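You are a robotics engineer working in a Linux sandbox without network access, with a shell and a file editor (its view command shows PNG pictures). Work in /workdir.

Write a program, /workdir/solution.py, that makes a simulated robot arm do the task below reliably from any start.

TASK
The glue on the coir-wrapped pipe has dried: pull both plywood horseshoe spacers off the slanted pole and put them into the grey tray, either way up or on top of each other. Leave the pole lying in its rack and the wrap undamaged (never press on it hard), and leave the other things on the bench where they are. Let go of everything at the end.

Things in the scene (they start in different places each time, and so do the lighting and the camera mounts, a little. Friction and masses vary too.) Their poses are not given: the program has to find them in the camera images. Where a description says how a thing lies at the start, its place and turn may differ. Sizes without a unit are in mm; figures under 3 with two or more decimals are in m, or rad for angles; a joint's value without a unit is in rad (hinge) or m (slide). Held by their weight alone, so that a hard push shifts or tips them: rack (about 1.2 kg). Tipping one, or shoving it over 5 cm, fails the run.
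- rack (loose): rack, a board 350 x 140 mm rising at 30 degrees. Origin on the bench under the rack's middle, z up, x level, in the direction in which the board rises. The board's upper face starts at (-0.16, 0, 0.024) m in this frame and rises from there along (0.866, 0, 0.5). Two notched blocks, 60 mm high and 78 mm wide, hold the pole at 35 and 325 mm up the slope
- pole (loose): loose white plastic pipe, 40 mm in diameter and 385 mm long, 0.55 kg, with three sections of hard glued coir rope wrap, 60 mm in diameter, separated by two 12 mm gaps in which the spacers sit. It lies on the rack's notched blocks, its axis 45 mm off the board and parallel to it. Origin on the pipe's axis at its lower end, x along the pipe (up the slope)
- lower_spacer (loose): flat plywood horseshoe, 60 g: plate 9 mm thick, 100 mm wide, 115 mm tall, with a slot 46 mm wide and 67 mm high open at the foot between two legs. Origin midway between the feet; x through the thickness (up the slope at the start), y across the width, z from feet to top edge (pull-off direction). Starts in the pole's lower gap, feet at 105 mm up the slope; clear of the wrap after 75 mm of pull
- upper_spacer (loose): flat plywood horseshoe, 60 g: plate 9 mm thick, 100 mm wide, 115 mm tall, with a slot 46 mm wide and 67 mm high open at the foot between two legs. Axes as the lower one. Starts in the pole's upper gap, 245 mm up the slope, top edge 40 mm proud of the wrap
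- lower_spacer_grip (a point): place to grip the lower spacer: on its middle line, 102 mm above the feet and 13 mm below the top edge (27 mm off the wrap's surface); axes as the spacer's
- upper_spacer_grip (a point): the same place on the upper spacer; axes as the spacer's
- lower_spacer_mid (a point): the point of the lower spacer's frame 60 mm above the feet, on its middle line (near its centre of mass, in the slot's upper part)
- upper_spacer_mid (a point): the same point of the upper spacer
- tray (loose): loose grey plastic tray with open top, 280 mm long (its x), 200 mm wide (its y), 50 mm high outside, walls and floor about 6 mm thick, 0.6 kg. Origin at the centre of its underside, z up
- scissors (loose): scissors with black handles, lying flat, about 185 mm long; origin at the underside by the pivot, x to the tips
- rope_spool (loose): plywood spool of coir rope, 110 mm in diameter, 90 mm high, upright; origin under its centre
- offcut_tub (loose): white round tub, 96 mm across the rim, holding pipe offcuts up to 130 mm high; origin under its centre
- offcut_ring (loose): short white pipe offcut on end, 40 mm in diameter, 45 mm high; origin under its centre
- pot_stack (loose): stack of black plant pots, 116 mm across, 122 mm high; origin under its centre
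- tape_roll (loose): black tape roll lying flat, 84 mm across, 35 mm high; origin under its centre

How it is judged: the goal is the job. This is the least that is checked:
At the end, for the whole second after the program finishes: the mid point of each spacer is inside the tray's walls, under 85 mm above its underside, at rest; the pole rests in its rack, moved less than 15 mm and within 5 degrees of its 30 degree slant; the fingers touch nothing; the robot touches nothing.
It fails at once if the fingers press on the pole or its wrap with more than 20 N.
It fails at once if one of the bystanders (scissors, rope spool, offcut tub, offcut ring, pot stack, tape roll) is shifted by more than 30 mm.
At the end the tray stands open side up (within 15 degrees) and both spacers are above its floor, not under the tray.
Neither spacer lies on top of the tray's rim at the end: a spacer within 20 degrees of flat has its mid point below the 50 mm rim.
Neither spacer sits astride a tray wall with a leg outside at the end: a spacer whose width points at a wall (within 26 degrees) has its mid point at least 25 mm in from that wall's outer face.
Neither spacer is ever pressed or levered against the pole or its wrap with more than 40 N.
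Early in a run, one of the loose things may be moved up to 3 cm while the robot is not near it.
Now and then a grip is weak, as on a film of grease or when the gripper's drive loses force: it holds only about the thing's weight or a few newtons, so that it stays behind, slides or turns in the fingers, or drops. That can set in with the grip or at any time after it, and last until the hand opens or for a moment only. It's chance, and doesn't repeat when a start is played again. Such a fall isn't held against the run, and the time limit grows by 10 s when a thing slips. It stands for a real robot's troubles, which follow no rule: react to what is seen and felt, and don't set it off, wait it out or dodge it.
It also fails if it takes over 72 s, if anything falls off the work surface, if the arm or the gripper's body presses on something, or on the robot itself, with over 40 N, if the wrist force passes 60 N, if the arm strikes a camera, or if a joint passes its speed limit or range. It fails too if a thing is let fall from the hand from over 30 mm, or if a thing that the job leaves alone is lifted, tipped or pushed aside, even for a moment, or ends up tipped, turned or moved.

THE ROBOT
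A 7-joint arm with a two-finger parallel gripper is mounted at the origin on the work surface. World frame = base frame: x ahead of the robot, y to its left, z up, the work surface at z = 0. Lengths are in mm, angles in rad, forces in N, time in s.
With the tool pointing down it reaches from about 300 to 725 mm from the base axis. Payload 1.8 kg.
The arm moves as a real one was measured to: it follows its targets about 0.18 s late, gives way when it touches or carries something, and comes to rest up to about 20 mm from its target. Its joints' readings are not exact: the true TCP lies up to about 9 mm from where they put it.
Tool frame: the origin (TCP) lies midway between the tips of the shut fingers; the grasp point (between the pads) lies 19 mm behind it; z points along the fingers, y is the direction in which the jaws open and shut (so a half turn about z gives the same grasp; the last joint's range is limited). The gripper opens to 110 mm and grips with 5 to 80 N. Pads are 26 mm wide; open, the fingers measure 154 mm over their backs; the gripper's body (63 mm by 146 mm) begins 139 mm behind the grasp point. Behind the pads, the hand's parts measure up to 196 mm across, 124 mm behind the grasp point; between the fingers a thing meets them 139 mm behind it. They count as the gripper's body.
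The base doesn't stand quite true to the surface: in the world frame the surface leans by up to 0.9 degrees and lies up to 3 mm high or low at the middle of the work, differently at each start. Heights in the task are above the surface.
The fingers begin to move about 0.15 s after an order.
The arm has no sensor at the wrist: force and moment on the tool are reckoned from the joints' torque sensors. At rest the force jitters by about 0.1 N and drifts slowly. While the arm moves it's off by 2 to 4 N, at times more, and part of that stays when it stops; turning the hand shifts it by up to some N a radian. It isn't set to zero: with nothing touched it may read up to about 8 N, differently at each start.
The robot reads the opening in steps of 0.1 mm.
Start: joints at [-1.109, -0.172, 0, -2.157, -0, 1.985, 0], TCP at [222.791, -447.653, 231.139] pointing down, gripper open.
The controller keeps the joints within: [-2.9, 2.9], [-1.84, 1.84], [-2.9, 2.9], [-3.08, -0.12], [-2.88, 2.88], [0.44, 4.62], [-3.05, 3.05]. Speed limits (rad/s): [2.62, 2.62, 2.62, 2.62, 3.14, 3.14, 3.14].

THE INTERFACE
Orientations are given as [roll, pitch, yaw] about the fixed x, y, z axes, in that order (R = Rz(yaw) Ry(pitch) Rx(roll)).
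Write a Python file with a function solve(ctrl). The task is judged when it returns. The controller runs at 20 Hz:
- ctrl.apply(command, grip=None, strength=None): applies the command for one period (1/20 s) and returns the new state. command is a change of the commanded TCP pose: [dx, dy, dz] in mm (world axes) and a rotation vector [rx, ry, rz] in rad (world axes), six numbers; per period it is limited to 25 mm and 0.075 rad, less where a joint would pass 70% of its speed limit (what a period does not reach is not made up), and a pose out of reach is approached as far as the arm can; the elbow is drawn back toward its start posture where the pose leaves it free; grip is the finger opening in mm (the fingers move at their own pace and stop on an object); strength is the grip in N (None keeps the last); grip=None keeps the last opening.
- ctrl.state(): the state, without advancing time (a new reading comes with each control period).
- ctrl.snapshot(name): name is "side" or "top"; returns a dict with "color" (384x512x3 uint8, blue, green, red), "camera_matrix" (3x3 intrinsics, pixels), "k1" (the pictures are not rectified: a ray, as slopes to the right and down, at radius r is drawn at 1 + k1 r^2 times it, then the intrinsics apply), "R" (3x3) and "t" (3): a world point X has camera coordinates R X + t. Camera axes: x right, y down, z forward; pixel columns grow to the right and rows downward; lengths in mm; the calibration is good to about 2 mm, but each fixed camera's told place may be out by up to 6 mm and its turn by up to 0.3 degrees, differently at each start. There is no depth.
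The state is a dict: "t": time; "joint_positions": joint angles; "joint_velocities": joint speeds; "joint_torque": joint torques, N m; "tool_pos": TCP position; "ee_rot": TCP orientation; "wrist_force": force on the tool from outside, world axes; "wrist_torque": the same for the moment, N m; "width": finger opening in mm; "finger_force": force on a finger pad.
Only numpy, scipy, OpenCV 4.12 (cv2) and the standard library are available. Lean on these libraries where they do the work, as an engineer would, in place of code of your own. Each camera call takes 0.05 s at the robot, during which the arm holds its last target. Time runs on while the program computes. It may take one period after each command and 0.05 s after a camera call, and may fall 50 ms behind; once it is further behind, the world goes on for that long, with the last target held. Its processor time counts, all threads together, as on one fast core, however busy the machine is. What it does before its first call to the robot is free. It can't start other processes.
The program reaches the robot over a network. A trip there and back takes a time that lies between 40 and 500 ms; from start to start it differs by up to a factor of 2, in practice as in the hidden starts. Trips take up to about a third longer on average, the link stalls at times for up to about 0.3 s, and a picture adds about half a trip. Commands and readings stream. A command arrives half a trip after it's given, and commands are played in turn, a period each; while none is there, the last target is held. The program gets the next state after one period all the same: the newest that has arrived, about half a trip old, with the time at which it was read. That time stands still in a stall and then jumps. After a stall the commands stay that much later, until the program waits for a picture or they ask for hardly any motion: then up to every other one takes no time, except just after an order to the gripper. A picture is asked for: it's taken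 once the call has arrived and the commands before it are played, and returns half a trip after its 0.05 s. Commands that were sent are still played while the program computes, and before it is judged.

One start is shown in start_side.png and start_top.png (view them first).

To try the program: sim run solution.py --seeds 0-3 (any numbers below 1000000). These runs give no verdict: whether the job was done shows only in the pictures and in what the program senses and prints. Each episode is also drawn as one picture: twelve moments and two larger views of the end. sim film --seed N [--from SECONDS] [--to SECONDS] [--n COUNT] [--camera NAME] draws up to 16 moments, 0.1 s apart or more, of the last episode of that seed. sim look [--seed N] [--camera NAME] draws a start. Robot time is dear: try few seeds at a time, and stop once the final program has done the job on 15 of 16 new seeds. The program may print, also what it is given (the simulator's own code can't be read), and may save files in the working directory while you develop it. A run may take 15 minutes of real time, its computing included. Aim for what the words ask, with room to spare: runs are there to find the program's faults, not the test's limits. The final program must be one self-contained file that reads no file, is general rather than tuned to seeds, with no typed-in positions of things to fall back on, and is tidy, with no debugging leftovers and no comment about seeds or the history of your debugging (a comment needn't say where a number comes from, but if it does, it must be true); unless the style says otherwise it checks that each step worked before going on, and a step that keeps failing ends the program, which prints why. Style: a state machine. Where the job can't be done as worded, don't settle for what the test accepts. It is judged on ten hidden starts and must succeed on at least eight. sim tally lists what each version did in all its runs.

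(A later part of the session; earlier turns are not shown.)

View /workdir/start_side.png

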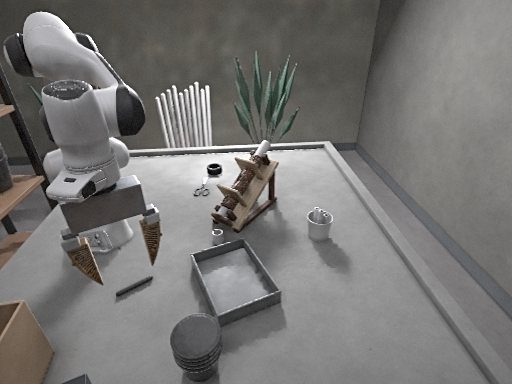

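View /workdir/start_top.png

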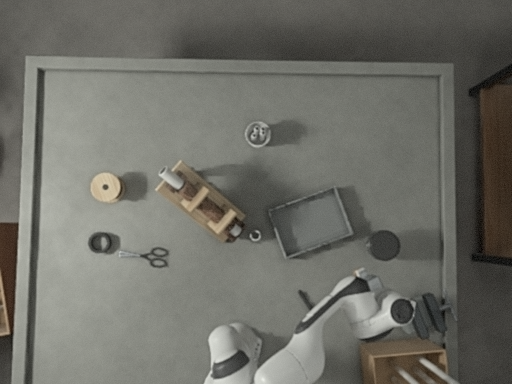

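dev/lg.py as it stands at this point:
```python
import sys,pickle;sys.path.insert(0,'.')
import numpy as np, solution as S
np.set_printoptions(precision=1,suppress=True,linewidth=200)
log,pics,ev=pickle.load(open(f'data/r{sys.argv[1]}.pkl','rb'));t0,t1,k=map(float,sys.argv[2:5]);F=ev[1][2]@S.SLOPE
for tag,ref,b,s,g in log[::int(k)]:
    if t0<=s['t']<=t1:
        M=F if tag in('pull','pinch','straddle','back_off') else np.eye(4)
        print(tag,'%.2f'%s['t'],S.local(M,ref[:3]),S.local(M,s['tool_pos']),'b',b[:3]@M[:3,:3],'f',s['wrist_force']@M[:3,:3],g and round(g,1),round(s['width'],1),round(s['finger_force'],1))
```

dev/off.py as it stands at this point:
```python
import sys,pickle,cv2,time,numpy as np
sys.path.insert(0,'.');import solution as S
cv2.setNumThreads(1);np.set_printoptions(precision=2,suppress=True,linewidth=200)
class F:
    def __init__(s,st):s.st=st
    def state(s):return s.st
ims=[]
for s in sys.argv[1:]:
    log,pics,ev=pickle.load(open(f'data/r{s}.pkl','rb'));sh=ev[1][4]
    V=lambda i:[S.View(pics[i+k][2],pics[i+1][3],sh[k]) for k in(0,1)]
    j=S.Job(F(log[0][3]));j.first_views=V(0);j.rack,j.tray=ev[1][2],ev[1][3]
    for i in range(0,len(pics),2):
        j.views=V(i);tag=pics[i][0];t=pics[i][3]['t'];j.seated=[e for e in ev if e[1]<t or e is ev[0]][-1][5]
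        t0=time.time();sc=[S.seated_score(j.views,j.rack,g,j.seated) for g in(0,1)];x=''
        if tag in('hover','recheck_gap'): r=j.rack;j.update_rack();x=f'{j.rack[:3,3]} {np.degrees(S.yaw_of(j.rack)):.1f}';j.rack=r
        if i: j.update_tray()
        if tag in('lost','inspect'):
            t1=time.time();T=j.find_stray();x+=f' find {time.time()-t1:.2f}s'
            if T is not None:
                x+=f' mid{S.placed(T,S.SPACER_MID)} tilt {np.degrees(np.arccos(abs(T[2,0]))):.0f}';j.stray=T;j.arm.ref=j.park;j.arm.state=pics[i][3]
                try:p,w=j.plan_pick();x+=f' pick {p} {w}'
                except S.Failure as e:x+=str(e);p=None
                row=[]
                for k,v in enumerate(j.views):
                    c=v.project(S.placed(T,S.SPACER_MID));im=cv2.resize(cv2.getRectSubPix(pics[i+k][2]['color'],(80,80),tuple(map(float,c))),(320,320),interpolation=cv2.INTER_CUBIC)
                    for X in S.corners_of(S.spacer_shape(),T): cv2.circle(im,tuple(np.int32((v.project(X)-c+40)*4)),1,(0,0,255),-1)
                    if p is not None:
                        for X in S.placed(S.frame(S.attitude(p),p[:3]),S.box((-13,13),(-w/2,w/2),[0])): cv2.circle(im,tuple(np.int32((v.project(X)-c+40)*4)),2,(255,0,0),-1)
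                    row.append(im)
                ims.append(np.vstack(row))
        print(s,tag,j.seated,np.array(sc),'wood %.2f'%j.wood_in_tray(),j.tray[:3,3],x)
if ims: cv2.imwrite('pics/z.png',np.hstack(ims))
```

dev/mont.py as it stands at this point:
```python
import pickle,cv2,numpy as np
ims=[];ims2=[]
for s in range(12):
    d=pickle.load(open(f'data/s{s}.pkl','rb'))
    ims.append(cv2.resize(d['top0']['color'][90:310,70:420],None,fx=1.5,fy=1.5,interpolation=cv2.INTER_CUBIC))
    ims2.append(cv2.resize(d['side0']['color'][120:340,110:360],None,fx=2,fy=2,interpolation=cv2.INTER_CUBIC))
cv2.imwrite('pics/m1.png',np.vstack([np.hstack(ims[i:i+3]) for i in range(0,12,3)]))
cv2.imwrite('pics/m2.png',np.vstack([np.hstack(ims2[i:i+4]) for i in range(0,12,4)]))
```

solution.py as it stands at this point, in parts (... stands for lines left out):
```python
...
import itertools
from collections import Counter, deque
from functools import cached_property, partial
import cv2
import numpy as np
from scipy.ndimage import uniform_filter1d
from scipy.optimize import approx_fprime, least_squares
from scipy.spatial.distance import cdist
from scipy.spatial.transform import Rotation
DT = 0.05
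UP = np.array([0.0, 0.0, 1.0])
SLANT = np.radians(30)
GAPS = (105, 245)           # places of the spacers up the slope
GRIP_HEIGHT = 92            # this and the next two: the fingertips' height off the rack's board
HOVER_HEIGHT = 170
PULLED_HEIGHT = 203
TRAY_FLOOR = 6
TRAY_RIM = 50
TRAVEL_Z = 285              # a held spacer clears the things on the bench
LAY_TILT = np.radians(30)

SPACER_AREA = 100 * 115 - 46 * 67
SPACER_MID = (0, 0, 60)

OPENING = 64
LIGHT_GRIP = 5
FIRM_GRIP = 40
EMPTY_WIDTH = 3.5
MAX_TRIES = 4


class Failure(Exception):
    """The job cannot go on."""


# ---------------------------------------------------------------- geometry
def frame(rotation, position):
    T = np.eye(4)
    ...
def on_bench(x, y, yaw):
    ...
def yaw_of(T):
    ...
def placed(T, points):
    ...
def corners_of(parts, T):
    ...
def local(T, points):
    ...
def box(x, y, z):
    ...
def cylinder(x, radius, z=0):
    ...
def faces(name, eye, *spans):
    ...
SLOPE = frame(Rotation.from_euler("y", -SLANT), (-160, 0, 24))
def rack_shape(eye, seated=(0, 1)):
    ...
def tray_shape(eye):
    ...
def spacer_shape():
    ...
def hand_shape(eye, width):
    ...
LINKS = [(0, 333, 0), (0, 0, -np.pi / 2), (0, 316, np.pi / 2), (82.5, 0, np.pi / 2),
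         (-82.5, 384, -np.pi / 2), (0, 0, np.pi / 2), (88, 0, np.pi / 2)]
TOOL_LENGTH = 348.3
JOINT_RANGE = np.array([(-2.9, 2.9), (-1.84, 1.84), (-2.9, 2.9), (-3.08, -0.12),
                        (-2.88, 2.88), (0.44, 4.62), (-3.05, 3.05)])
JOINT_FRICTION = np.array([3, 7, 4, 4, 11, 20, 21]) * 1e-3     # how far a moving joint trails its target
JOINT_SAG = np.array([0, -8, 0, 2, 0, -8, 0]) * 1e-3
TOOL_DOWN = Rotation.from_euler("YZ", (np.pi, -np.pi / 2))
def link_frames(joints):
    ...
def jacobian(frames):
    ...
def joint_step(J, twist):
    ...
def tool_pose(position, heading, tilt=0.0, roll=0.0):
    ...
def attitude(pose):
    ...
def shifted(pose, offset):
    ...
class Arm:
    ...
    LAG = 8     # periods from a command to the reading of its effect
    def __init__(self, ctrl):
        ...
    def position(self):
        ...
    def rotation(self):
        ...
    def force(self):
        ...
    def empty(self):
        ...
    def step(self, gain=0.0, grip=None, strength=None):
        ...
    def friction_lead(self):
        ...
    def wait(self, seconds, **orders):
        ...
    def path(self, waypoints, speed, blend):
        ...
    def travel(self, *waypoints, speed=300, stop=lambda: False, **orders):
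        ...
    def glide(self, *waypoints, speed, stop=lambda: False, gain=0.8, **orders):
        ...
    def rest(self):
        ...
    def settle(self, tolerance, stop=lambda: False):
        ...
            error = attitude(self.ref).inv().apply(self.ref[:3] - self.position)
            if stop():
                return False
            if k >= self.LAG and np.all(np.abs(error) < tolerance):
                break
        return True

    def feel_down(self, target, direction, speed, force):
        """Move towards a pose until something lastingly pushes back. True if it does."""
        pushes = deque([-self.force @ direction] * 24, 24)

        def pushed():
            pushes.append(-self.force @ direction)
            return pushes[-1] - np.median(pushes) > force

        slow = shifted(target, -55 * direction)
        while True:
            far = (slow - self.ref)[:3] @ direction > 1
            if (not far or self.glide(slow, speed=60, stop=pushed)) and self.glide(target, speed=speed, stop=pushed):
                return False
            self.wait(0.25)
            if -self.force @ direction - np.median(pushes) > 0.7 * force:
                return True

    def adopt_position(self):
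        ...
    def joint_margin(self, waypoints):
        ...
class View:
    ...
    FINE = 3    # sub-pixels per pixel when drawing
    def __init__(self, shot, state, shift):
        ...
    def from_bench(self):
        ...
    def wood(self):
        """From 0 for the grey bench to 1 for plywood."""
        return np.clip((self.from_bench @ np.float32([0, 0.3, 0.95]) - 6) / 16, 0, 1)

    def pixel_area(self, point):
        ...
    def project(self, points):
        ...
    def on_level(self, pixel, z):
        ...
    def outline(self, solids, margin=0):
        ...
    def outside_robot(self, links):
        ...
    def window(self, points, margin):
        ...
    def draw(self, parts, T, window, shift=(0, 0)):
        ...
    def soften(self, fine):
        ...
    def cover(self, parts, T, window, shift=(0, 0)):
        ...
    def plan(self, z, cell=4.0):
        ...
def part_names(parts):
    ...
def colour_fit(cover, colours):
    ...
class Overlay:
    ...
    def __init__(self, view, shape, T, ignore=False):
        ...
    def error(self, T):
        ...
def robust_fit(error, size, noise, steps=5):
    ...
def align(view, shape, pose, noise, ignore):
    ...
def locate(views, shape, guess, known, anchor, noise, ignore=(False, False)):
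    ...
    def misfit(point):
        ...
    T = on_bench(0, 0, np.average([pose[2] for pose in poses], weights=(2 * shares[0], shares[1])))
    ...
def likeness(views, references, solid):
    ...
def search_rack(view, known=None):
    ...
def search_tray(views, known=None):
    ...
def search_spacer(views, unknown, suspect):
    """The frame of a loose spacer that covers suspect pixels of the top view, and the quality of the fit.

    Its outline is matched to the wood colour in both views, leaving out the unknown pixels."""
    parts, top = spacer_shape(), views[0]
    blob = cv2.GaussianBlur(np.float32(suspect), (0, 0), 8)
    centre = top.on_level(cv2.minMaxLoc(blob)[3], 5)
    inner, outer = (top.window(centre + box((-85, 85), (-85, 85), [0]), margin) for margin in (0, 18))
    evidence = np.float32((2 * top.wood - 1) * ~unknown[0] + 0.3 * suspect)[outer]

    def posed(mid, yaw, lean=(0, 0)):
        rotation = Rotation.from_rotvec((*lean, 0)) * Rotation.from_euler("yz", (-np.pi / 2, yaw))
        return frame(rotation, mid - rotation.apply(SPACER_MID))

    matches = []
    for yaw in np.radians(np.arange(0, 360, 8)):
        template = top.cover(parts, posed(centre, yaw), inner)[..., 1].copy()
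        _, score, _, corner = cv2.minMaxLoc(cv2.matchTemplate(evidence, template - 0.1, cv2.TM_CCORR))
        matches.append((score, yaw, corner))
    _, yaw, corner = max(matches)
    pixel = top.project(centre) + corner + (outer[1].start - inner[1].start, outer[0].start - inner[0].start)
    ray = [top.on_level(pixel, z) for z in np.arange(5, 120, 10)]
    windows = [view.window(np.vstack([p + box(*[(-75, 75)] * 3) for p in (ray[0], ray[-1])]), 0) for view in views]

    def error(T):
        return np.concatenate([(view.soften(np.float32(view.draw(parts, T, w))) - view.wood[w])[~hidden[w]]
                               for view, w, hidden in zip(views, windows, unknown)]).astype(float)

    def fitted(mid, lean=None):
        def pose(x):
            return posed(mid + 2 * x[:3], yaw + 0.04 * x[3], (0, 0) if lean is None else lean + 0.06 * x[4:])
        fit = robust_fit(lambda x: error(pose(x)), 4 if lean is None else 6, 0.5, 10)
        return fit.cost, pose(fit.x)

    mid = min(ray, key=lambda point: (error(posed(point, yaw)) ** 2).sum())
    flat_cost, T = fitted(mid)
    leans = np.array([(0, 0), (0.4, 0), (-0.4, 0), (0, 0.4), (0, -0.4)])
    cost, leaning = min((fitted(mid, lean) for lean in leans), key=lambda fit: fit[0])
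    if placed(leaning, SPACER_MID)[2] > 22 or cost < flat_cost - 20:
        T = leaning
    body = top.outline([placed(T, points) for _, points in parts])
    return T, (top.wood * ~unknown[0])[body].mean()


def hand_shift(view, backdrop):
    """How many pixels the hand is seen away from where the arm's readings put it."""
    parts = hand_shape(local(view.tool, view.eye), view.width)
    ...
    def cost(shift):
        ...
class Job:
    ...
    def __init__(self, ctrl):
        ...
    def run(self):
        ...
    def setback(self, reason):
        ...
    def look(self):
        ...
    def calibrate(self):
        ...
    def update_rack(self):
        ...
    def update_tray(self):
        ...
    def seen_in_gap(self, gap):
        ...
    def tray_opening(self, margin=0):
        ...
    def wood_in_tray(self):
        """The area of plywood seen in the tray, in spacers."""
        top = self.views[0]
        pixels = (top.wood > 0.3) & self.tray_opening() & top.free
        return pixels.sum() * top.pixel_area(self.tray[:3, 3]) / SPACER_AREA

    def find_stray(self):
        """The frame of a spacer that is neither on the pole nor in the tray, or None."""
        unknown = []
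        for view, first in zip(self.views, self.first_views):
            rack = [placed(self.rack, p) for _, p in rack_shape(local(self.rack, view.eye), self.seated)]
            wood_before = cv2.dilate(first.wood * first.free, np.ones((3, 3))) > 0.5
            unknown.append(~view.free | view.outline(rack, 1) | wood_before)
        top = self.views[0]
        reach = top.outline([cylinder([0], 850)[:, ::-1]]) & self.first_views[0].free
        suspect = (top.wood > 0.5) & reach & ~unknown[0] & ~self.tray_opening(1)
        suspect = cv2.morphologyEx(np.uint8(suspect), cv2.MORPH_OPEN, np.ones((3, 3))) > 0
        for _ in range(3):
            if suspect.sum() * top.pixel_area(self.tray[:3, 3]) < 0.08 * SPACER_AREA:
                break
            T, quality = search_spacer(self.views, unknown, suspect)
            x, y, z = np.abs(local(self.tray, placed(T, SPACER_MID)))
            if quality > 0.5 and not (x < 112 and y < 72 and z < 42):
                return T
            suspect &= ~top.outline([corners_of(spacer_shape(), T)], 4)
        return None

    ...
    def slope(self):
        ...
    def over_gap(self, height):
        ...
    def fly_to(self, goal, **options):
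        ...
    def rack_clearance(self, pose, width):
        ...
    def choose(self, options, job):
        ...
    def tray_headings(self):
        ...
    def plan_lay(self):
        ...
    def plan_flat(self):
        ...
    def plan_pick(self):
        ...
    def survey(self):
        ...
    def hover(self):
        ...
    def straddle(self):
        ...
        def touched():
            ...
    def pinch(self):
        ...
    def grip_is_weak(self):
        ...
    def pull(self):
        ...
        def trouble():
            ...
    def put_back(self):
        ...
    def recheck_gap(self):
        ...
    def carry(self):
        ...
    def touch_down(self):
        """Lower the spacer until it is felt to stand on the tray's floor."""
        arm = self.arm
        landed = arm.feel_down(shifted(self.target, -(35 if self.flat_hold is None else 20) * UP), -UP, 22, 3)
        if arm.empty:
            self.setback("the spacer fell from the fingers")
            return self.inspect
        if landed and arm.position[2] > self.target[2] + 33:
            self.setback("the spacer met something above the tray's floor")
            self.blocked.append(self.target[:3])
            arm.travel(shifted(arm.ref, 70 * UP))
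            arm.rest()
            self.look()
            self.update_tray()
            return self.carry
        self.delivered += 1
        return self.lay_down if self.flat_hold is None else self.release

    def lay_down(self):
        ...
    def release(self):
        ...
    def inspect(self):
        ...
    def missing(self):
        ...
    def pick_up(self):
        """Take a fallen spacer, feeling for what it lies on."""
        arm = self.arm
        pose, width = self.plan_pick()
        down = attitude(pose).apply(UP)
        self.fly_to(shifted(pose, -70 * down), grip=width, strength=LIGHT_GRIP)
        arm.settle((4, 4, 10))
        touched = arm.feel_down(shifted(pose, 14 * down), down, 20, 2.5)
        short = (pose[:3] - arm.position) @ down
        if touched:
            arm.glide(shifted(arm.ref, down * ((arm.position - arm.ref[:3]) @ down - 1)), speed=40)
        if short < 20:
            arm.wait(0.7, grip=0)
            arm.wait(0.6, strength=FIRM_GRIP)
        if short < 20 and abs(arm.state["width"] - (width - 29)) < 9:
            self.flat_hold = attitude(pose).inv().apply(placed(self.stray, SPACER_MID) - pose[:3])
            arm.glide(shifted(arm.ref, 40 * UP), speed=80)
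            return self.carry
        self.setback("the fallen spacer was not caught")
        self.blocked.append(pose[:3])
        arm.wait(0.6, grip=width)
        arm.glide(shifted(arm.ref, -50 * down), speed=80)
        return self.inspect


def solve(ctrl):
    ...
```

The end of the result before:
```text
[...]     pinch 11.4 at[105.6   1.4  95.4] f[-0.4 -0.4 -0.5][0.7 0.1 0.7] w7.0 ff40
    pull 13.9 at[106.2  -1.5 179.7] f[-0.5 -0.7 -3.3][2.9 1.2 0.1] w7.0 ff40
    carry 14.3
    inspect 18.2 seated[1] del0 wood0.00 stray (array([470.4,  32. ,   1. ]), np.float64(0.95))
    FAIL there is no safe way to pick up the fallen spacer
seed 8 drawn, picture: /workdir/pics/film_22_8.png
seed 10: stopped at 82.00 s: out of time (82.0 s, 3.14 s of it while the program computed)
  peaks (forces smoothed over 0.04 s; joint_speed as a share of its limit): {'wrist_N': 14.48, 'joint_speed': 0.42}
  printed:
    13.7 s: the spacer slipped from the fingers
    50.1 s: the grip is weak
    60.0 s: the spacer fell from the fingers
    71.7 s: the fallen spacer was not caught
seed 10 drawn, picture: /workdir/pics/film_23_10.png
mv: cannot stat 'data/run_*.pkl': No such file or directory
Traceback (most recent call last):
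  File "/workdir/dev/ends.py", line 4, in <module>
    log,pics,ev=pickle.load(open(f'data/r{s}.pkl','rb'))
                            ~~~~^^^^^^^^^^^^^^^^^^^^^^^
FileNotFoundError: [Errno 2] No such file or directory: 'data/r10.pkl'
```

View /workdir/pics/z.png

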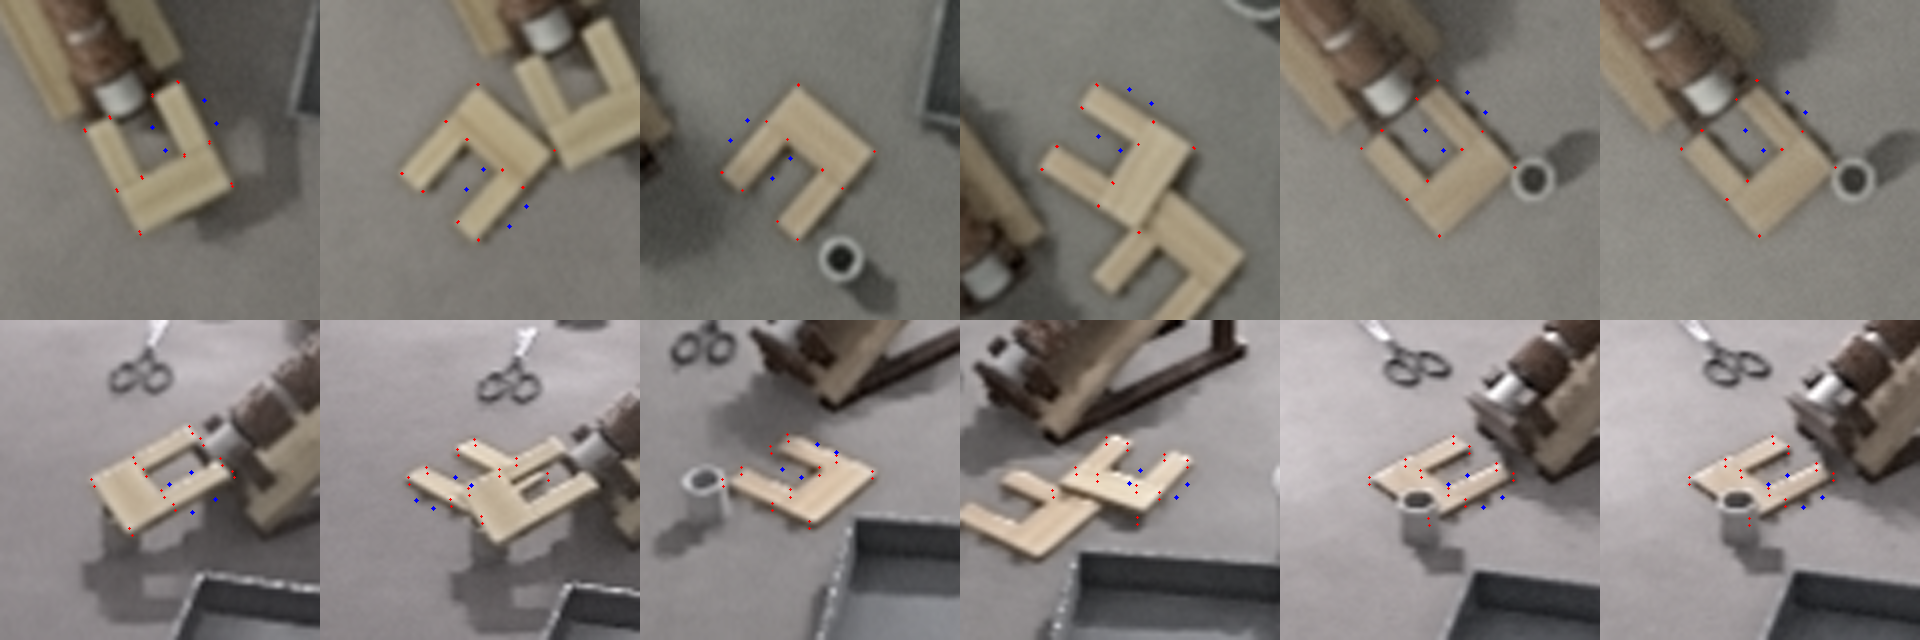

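```bash
cd /workdir; sed -i 's/sc=\[S.seated_score.*for g in(0,1)\];/sc=[];/; s/abs(T\[2,0\])/min(1,abs(T[2,0]))/' dev/off.py; OMP_NUM_THREADS=1 python3 dev/off.py 7 8 | grep insp; python3 dev/lg.py 7 20 26 4;  sim film --seed 10 --from 14 --to 82 --n 16 --camera top
```

View /workdir/pics/z.png

View /workdir/pics/film_23_10.png

```text
7 inspect [1] [] wood 0.00 [ 623.53 -310.87    4.09]  find 0.15s mid[ 442.13 -180.99    5.65] tilt 21 pick [ 405.18 -179.11  -11.89    0.4     0.24   -0.27] 56
7 inspect [1] [] wood 0.00 [ 623.9  -310.36    4.21]  find 0.16s mid[ 442.11 -180.8     5.13] tilt 21 pick [ 405.16 -178.75  -12.39    0.4     0.24   -0.27] 56
7 inspect [1] [] wood 0.00 [ 628.02 -317.51    3.72]  find 0.16s mid[ 448.78 -196.91    6.86] tilt 22 pick [ 412.23 -196.62  -11.58    0.44    0.25   -0.3 ] 56
7 inspect [1] [] wood 0.00 [ 627.62 -317.82    3.92]  find 0.15s mid[ 449.09 -196.99    6.85] tilt 20 pick [ 411.71 -196.37   -9.86    0.43    0.21   -0.28] 56
8 inspect [1] [] wood 0.00 [ 535.14 -390.02   -0.06]  find 0.15s mid[470.4   31.95   0.97] tilt 19there is no safe way to pick up the fallen spacer
pick_up 20.18 [ 383.1 -168.1   73.4] [ 382.8 -169.7  151.8] b [ 0. -0. -0.] f [ 1.2 -2.6  1.2] 56 56.0 0.0
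pick_up 20.38 [ 383.1 -168.1   54.9] [ 380.3 -169.   101.7] b [ 0. -0. -0.] f [-0.2 -3.  -0.6] 56 56.0 0.0
pick_up 20.58 [ 383.1 -168.1   53.6] [ 379.5 -168.4   66.9] b [ 0. -0. -0.] f [ 0.1 -2.6  1.3] None 56.0 0.0
pick_up 20.77 [ 383.1 -168.1   53.6] [ 377.2 -167.5   52. ] b [ 0. -0. -0.] f [-0.1 -2.9  1.2] None 56.0 0.0
pick_up 20.98 [ 383.1 -168.1   53.6] [ 377.2 -167.3   51. ] b [ 1.  -0.1  0.1] f [ 0.1 -2.4  1.9] None 56.0 0.0
pick_up 21.18 [ 383.1 -168.1   53.6] [ 377.7 -167.5   51.4] b [ 2.1 -0.3  0.6] f [-0.4 -2.6  1.7] None 56.0 0.0
pick_up 21.38 [ 383.1 -168.1   53.6] [ 378.7 -167.8   52.1] b [ 3.1 -0.4  1. ] f [-0.4 -2.6  1.6] None 56.0 0.0
pick_up 21.58 [ 383.7 -168.4   52. ] [ 379.8 -168.    52.9] b [ 3.8 -0.5  1.2] f [-0.3 -2.4  1.3] None 56.0 0.0
pick_up 21.78 [ 386.9 -170.    42.4] [ 380.9 -168.4   53.8] b [ 4.3 -0.4  1.4] f [-0.2 -2.3  0.9] None 56.0 0.0
pick_up 21.98 [ 390.6 -171.9   31.4] [ 385.8 -170.9   55.5] b [ 4.3 -0.2  1.4] f [ 0.4 -2.2  1.2] None 56.0 0.0
pick_up 22.18 [ 392.3 -172.7   26.5] [ 390.5 -171.8   48.6] b [3.7 0.2 1.1] f [-0.1 -2.4  0.4] None 56.0 0.0
pick_up 22.38 [ 392.7 -172.9   25.4] [ 393.5 -170.    37.2] b [2.9 0.4 0.8] f [ 0.3 -2.6  1. ] None 56.0 0.0
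pick_up 22.57 [ 393.8 -173.5   21.8] [ 394.7 -169.    31.3] b [2.3 0.1 0.6] f [ 0.6 -2.2  1.2] None 56.0 0.0
pick_up 22.78 [ 395.1 -174.1   18.1] [ 396.  -169.2   29.9] b [ 1.6 -0.4  0.5] f [ 0.9 -1.9  1.2] None 56.0 0.0
pick_up 22.98 [ 396.4 -174.7   14.3] [ 396.7 -169.5   27.3] b [ 0.9 -0.9  0.3] f [ 0.6 -2.3  1.5] None 56.0 0.0
pick_up 23.18 [ 397.6 -175.3   10.6] [ 397.4 -170.    23.3] b [ 0.2 -1.4  0.2] f [ 0.7 -2.   1.4] None 56.0 0.0
pick_up 23.37 [ 398.9 -176.     6.8] [ 398.1 -170.7   19.6] b [-0.4 -1.9  0.1] f [ 0.3 -2.3  0.8] None 56.0 0.0
pick_up 23.58 [ 400.1 -176.6    3.1] [ 399.2 -171.3   15.5] b [-0.9 -2.4 -0. ] f [-0.2 -1.9 -0.1] None 56.0 0.0
pick_up 23.78 [ 401.4 -177.2   -0.7] [ 400.2 -172.2   11.7] b [-1.4 -3.  -0.1] f [ 0.8 -2.   0.2] None 56.0 0.1
pick_up 23.98 [ 402.  -177.5   -2.5] [ 400.8 -172.7    9.7] b [-1.6 -3.2 -0.1] f [-4.1  1.1  8.4] None 56.0 4.5
pick_up 24.18 [ 402.  -177.5   -2.5] [ 401.2 -173.1    9.6] b [-1.7 -3.3 -0.1] f [-4.4  1.6  9.4] None 56.0 5.1
pick_up 24.37 [ 400.8 -176.9    1.2] [ 401.2 -173.1    9.5] b [-2.  -3.8 -0.7] f [-4.6  2.1  9.8] None 56.0 5.2
pick_up 24.58 [ 398.4 -175.8    8.1] [ 400.9 -173.3    9.4] b [-2.5 -4.2 -0.8] f [-3.3  3.3 10. ] None 56.0 5.5
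pick_up 24.78 [ 397.8 -175.4   10.1] [ 400.4 -173.7    9.9] b [-2.8 -4.4 -0.8] f [0.5 2.  6.5] 56 56.0 3.4
pick_up 24.98 [ 397.8 -175.4   10.1] [ 398.7 -175.9   10.6] b [-2.8 -4.4 -0.8] f [ 2.4 -1.3  3.1] 56 56.0 1.3
pick_up 25.18 [ 397.8 -175.4   10.1] [ 397.8 -177.4   10.5] b [-2.8 -4.4 -0.8] f [ 1.9 -1.   3.6] 56 56.0 1.5
pick_up 25.38 [ 397.8 -175.4   10.1] [ 397.8 -177.4   10.5] b [-2.8 -4.3 -0.9] f [ 1.9 -1.   3.7] None 56.0 1.5
pick_up 25.58 [ 395.3 -174.2   17.6] [ 397.8 -177.4   10.5] b [-2.8 -4.  -0.9] f [ 1.9 -1.1  3.8] None 56.0 1.5
pick_up 25.78 [ 390.2 -171.7   32.5] [ 396.9 -177.2   11.1] b [-2.8 -3.7 -1. ] f [ 1.3 -2.7  1.3] None 56.0 0.5
pick_up 25.98 [ 385.2 -169.2   47.5] [ 391.9 -174.9   15.4] b [-2.5 -3.5 -0.9] f [ 0.3 -2.8 -0.5] None 56.0 0.0
picture: /workdir/pics/part_0_10.png
```

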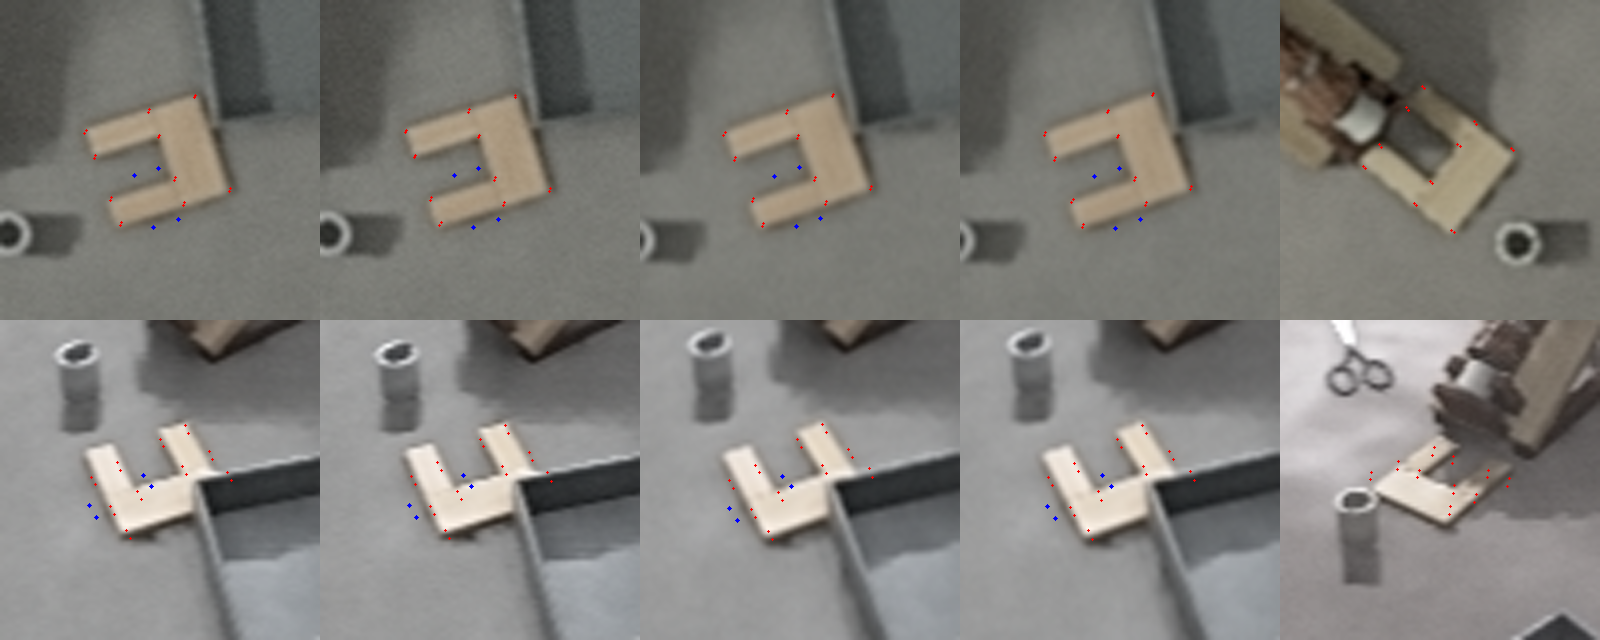

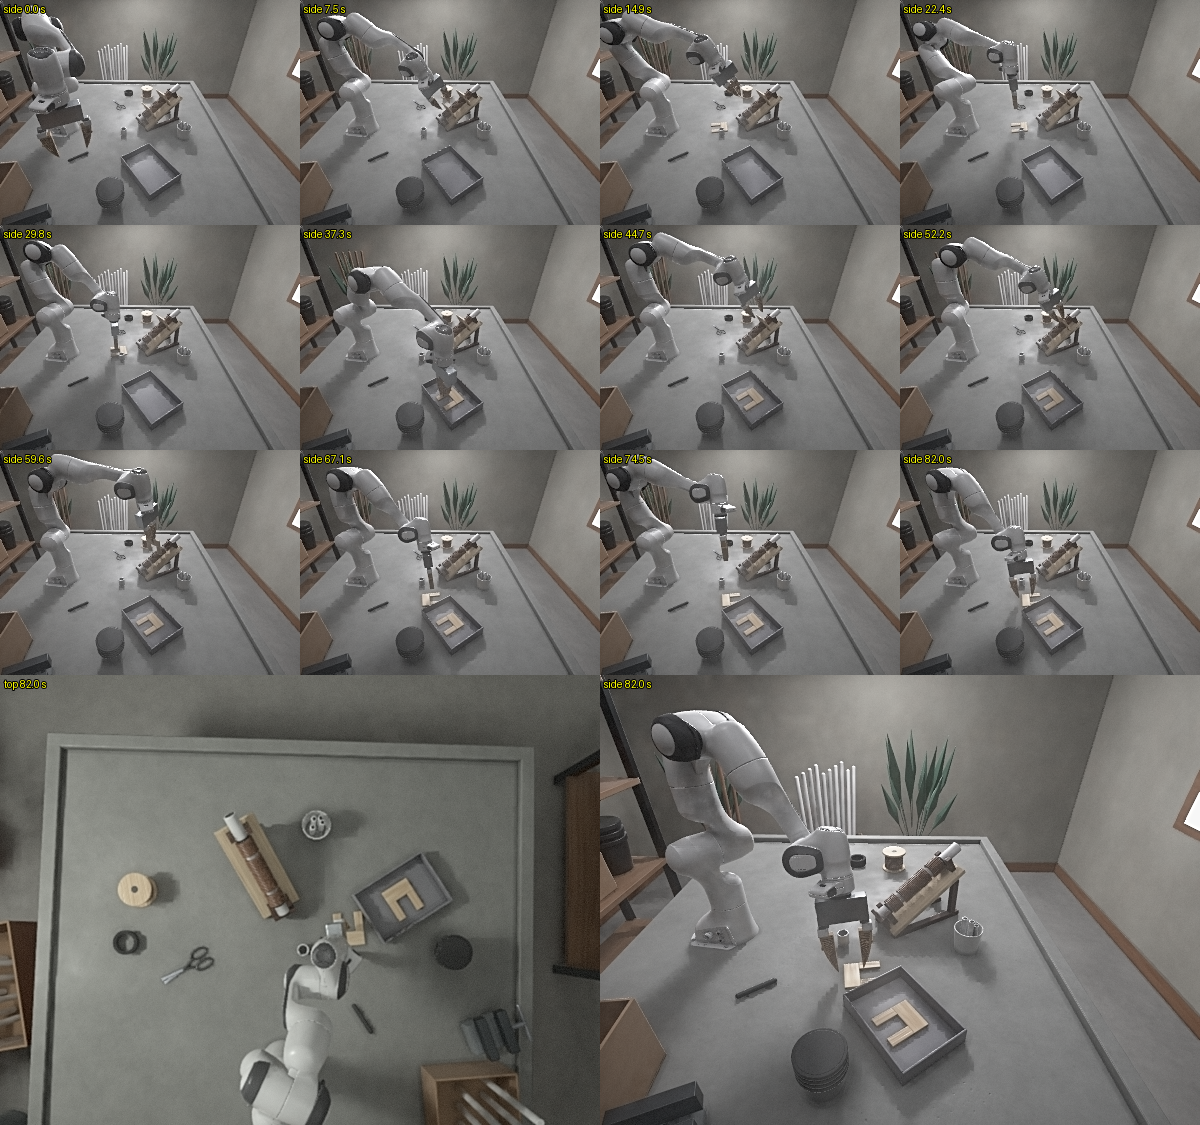

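```bash
cd /workdir; python3 - <<'E'
s=open('solution.py').read()
def rep(a,b):
    global s
    assert s.count(a)==1,(a,s.count(a))
    s=s.replace(a,b)
def between(a,b,new):
    global s
    i=s.index(a);j=s.index(b,i);s=s[:i]+new+s[j:]
rep('''        """From 0 for the grey bench to 1 for plywood."""
        return np.clip((self.from_bench @ np.float32([0, 0.3, 0.95]) - 6) / 16, 0, 1)''','''        """From 0 for the grey bench to 1 for plywood, which glare makes lighter and less yellow."""
        yellow = self.from_bench @ np.float32([0, 0.3, 0.95])
        glare = np.clip(self.from_bench[..., 0] - 10, 0, 20) / 20
        return np.clip((yellow * (1 + 1.5 * glare) - 6) / 16, 0, 1)''')
between("    def error(T):\n        return np.concatenate([(view.soften","    body = top.outline",'''    def error(T):
        in_views = [(view.soften(np.float32(view.draw(parts, T, w))) - view.wood[w])[~hidden[w]]
                    for view, w, hidden in zip(views, windows, unknown)]
        below_bench = np.minimum(corners_of(parts, T)[:, 2] + 3, 0)
        return np.concatenate([*in_views, below_bench])

    def fitted(mid, lean=None):
        def pose(x):
            return posed(mid + 2 * x[:3], yaw + 0.04 * x[3], (0, 0) if lean is None else lean + 0.06 * x[4:])
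        fit = robust_fit(lambda x: error(pose(x)), 4 if lean is None else 6, 0.5, 10)
        return fit.cost, pose(fit.x)

    mid = min(ray, key=lambda point: (error(posed(point, yaw)) ** 2).sum())
    _, T = fitted(mid)
    if placed(T, SPACER_MID)[2] > 18:
        leans = np.array([(0, 0), (0.4, 0), (-0.4, 0), (0, 0.4), (0, -0.4)])
        _, T = min((fitted(mid, lean) for lean in leans), key=lambda fit: fit[0])
''')
rep('''        top = self.views[0]
        reach =''','''        top, side = self.views
        unknown[1] |= side.outline([corners_of(tray_shape(UP), self.tray)], 1) & (side.wood < 0.5)
        reach =''')
rep('''    def feel_down(self, target, direction, speed, force):
        """Move towards a pose until something lastingly pushes back. True if it does."""''','''    def feel_down(self, target, direction, slow_zone):
        """Move towards a pose, slowly at the last, until something lastingly pushes back. True if it does."""''')
rep("np.median(pushes) > force\n","np.median(pushes) > TOUCH_FORCE\n")
rep("0.7 * force","0.7 * TOUCH_FORCE")
rep("-55 * direction","-slow_zone * direction")
rep("self.glide(target, speed=speed, stop=pushed):\n                return False","self.glide(target, speed=22, stop=pushed):\n                return False")
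rep("EMPTY_WIDTH = 3.5\n","EMPTY_WIDTH = 3.5\nTOUCH_FORCE = 3\n")
rep('''        landed = arm.feel_down(shifted(self.target, -(35 if self.flat_hold is None else 20) * UP), -UP, 22, 3)''','''        overreach = 35 if self.flat_hold is None else 20
        landed = arm.feel_down(shifted(self.target, -overreach * UP), -UP, overreach + 18)''')
rep("arm.feel_down(shifted(pose, 14 * down), down, 20, 2.5)","arm.feel_down(shifted(pose, 14 * down), down, 34)")
rep("self.fly_to(shifted(pose, -70 * down), grip=width, strength=LIGHT_GRIP)\n        arm.settle((4, 4, 10))","self.fly_to(shifted(pose, -70 * down), speed=350, grip=width, strength=LIGHT_GRIP)\n        arm.settle((6, 6, 15))")
open('solution.py','w').write(s)
E
OMP_NUM_THREADS=1 python3 dev/off.py 7 8 4 5 6 2 3 9| grep -E 'insp|lost'; python3 - <<'E'
import sys,pickle,cv2,numpy as np
sys.path.insert(0,'.');import solution as S
ims=[]
for s in(7,8,4,6,3):
    log,pics,ev=pickle.load(open(f'data/r{s}.pkl','rb'))
    ims.append(np.vstack([cv2.resize(np.uint8(S.View(p[2],p[3],(0,0)).wood*255)[120:330,130:370],None,fx=1.6,fy=1.6) for p in pics[-2:]]))
cv2.imwrite('pics/m1.png',np.hstack(ims))
z=cv2.imread('pics/z.png');cv2.imwrite('pics/z.png',np.vstack([z[:,:z.shape[1]//640*320],z[:,-(z.shape[1]//640*320):]]))
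E
```

View /workdir/pics/z.png

View /workdir/pics/m1.png

```text
7 inspect [1] [] wood 0.00 [ 623.44 -310.86    4.12]  find 0.04s mid[ 441.87 -180.32    5.86] tilt 0 pick [ 469.88 -150.8     1.36    0.35   -0.     -0.  ] 56
7 inspect [1] [] wood 0.00 [ 623.82 -310.45    3.98]  find 0.04s mid[ 441.38 -180.36    5.89] tilt 0 pick [ 469.78 -151.22    1.39    0.34   -0.     -0.  ] 56
7 inspect [1] [] wood 0.00 [ 627.9  -317.58    3.43]  find 0.04s mid[ 448.63 -196.36    5.46] tilt 0 pick [ 475.77 -166.03    0.96    0.38   -0.     -0.  ] 56
7 inspect [1] [] wood 0.00 [ 627.69 -318.      3.75]  find 0.04s mid[ 448.64 -196.29    5.12] tilt 0 pick [ 475.93 -166.09    0.62    0.38   -0.      0.  ] 56
8 inspect [1] [] wood 0.00 [ 535.14 -390.02   -0.06]  find 0.05s mid[470.77  32.95   1.21] tilt 0 pick [510.81  25.63  -3.29  -0.64  -0.    -0.  ] 56
4 lost [1] [] wood 0.00 [ 567.53 -274.33    5.28]  find 0.12s mid[404.65 -15.12  75.27] tilt 16 pick [438.02 -38.82  76.26  -1.09   0.01   0.27] 56
4 lost [] [] wood 0.00 [ 567.41 -273.54    4.87]  find 0.05s mid[340.52  92.53  15.1 ] tilt 0 pick [303.41  75.83  10.6    0.88  -0.     0.  ] 56
5 lost [1] [] wood 0.00 [ 574.48 -269.65   -2.45]  find 0.05s mid[474.17   6.37   8.16] tilt 0 pick [484.49  45.74   3.66   0.86  -0.     0.  ] 56
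5 lost [] [] wood 0.00 [ 573.67 -270.64   -2.01]  find 0.04s mid[577.28  56.27   9.45] tilt 0 pick [617.63  50.99   4.95  -0.59  -0.    -0.  ] 56
6 lost [1] [] wood 0.00 [ 535.   -307.31    8.39]  find 0.05s mid[421.88  59.3   15.73] tilt 0 pick [460.06  45.21  11.23  -0.81  -0.    -0.  ] 56
6 lost [] [] wood 0.00 [ 535.08 -307.06    8.13]  find 0.04s mid[421.62  58.89  15.78] tilt 0 pick [459.62  44.32  11.28  -0.82  -0.    -0.  ] 56
2 inspect [] [] wood 1.74 [ 504.36 -356.77    0.86]  find 0.01s
3 inspect [] [] wood 1.41 [ 444.26 -372.42   -0.43]  find 0.01s
9 inspect [] [] wood 1.58 [ 389.78 -350.13    0.15]  find 0.01s
```

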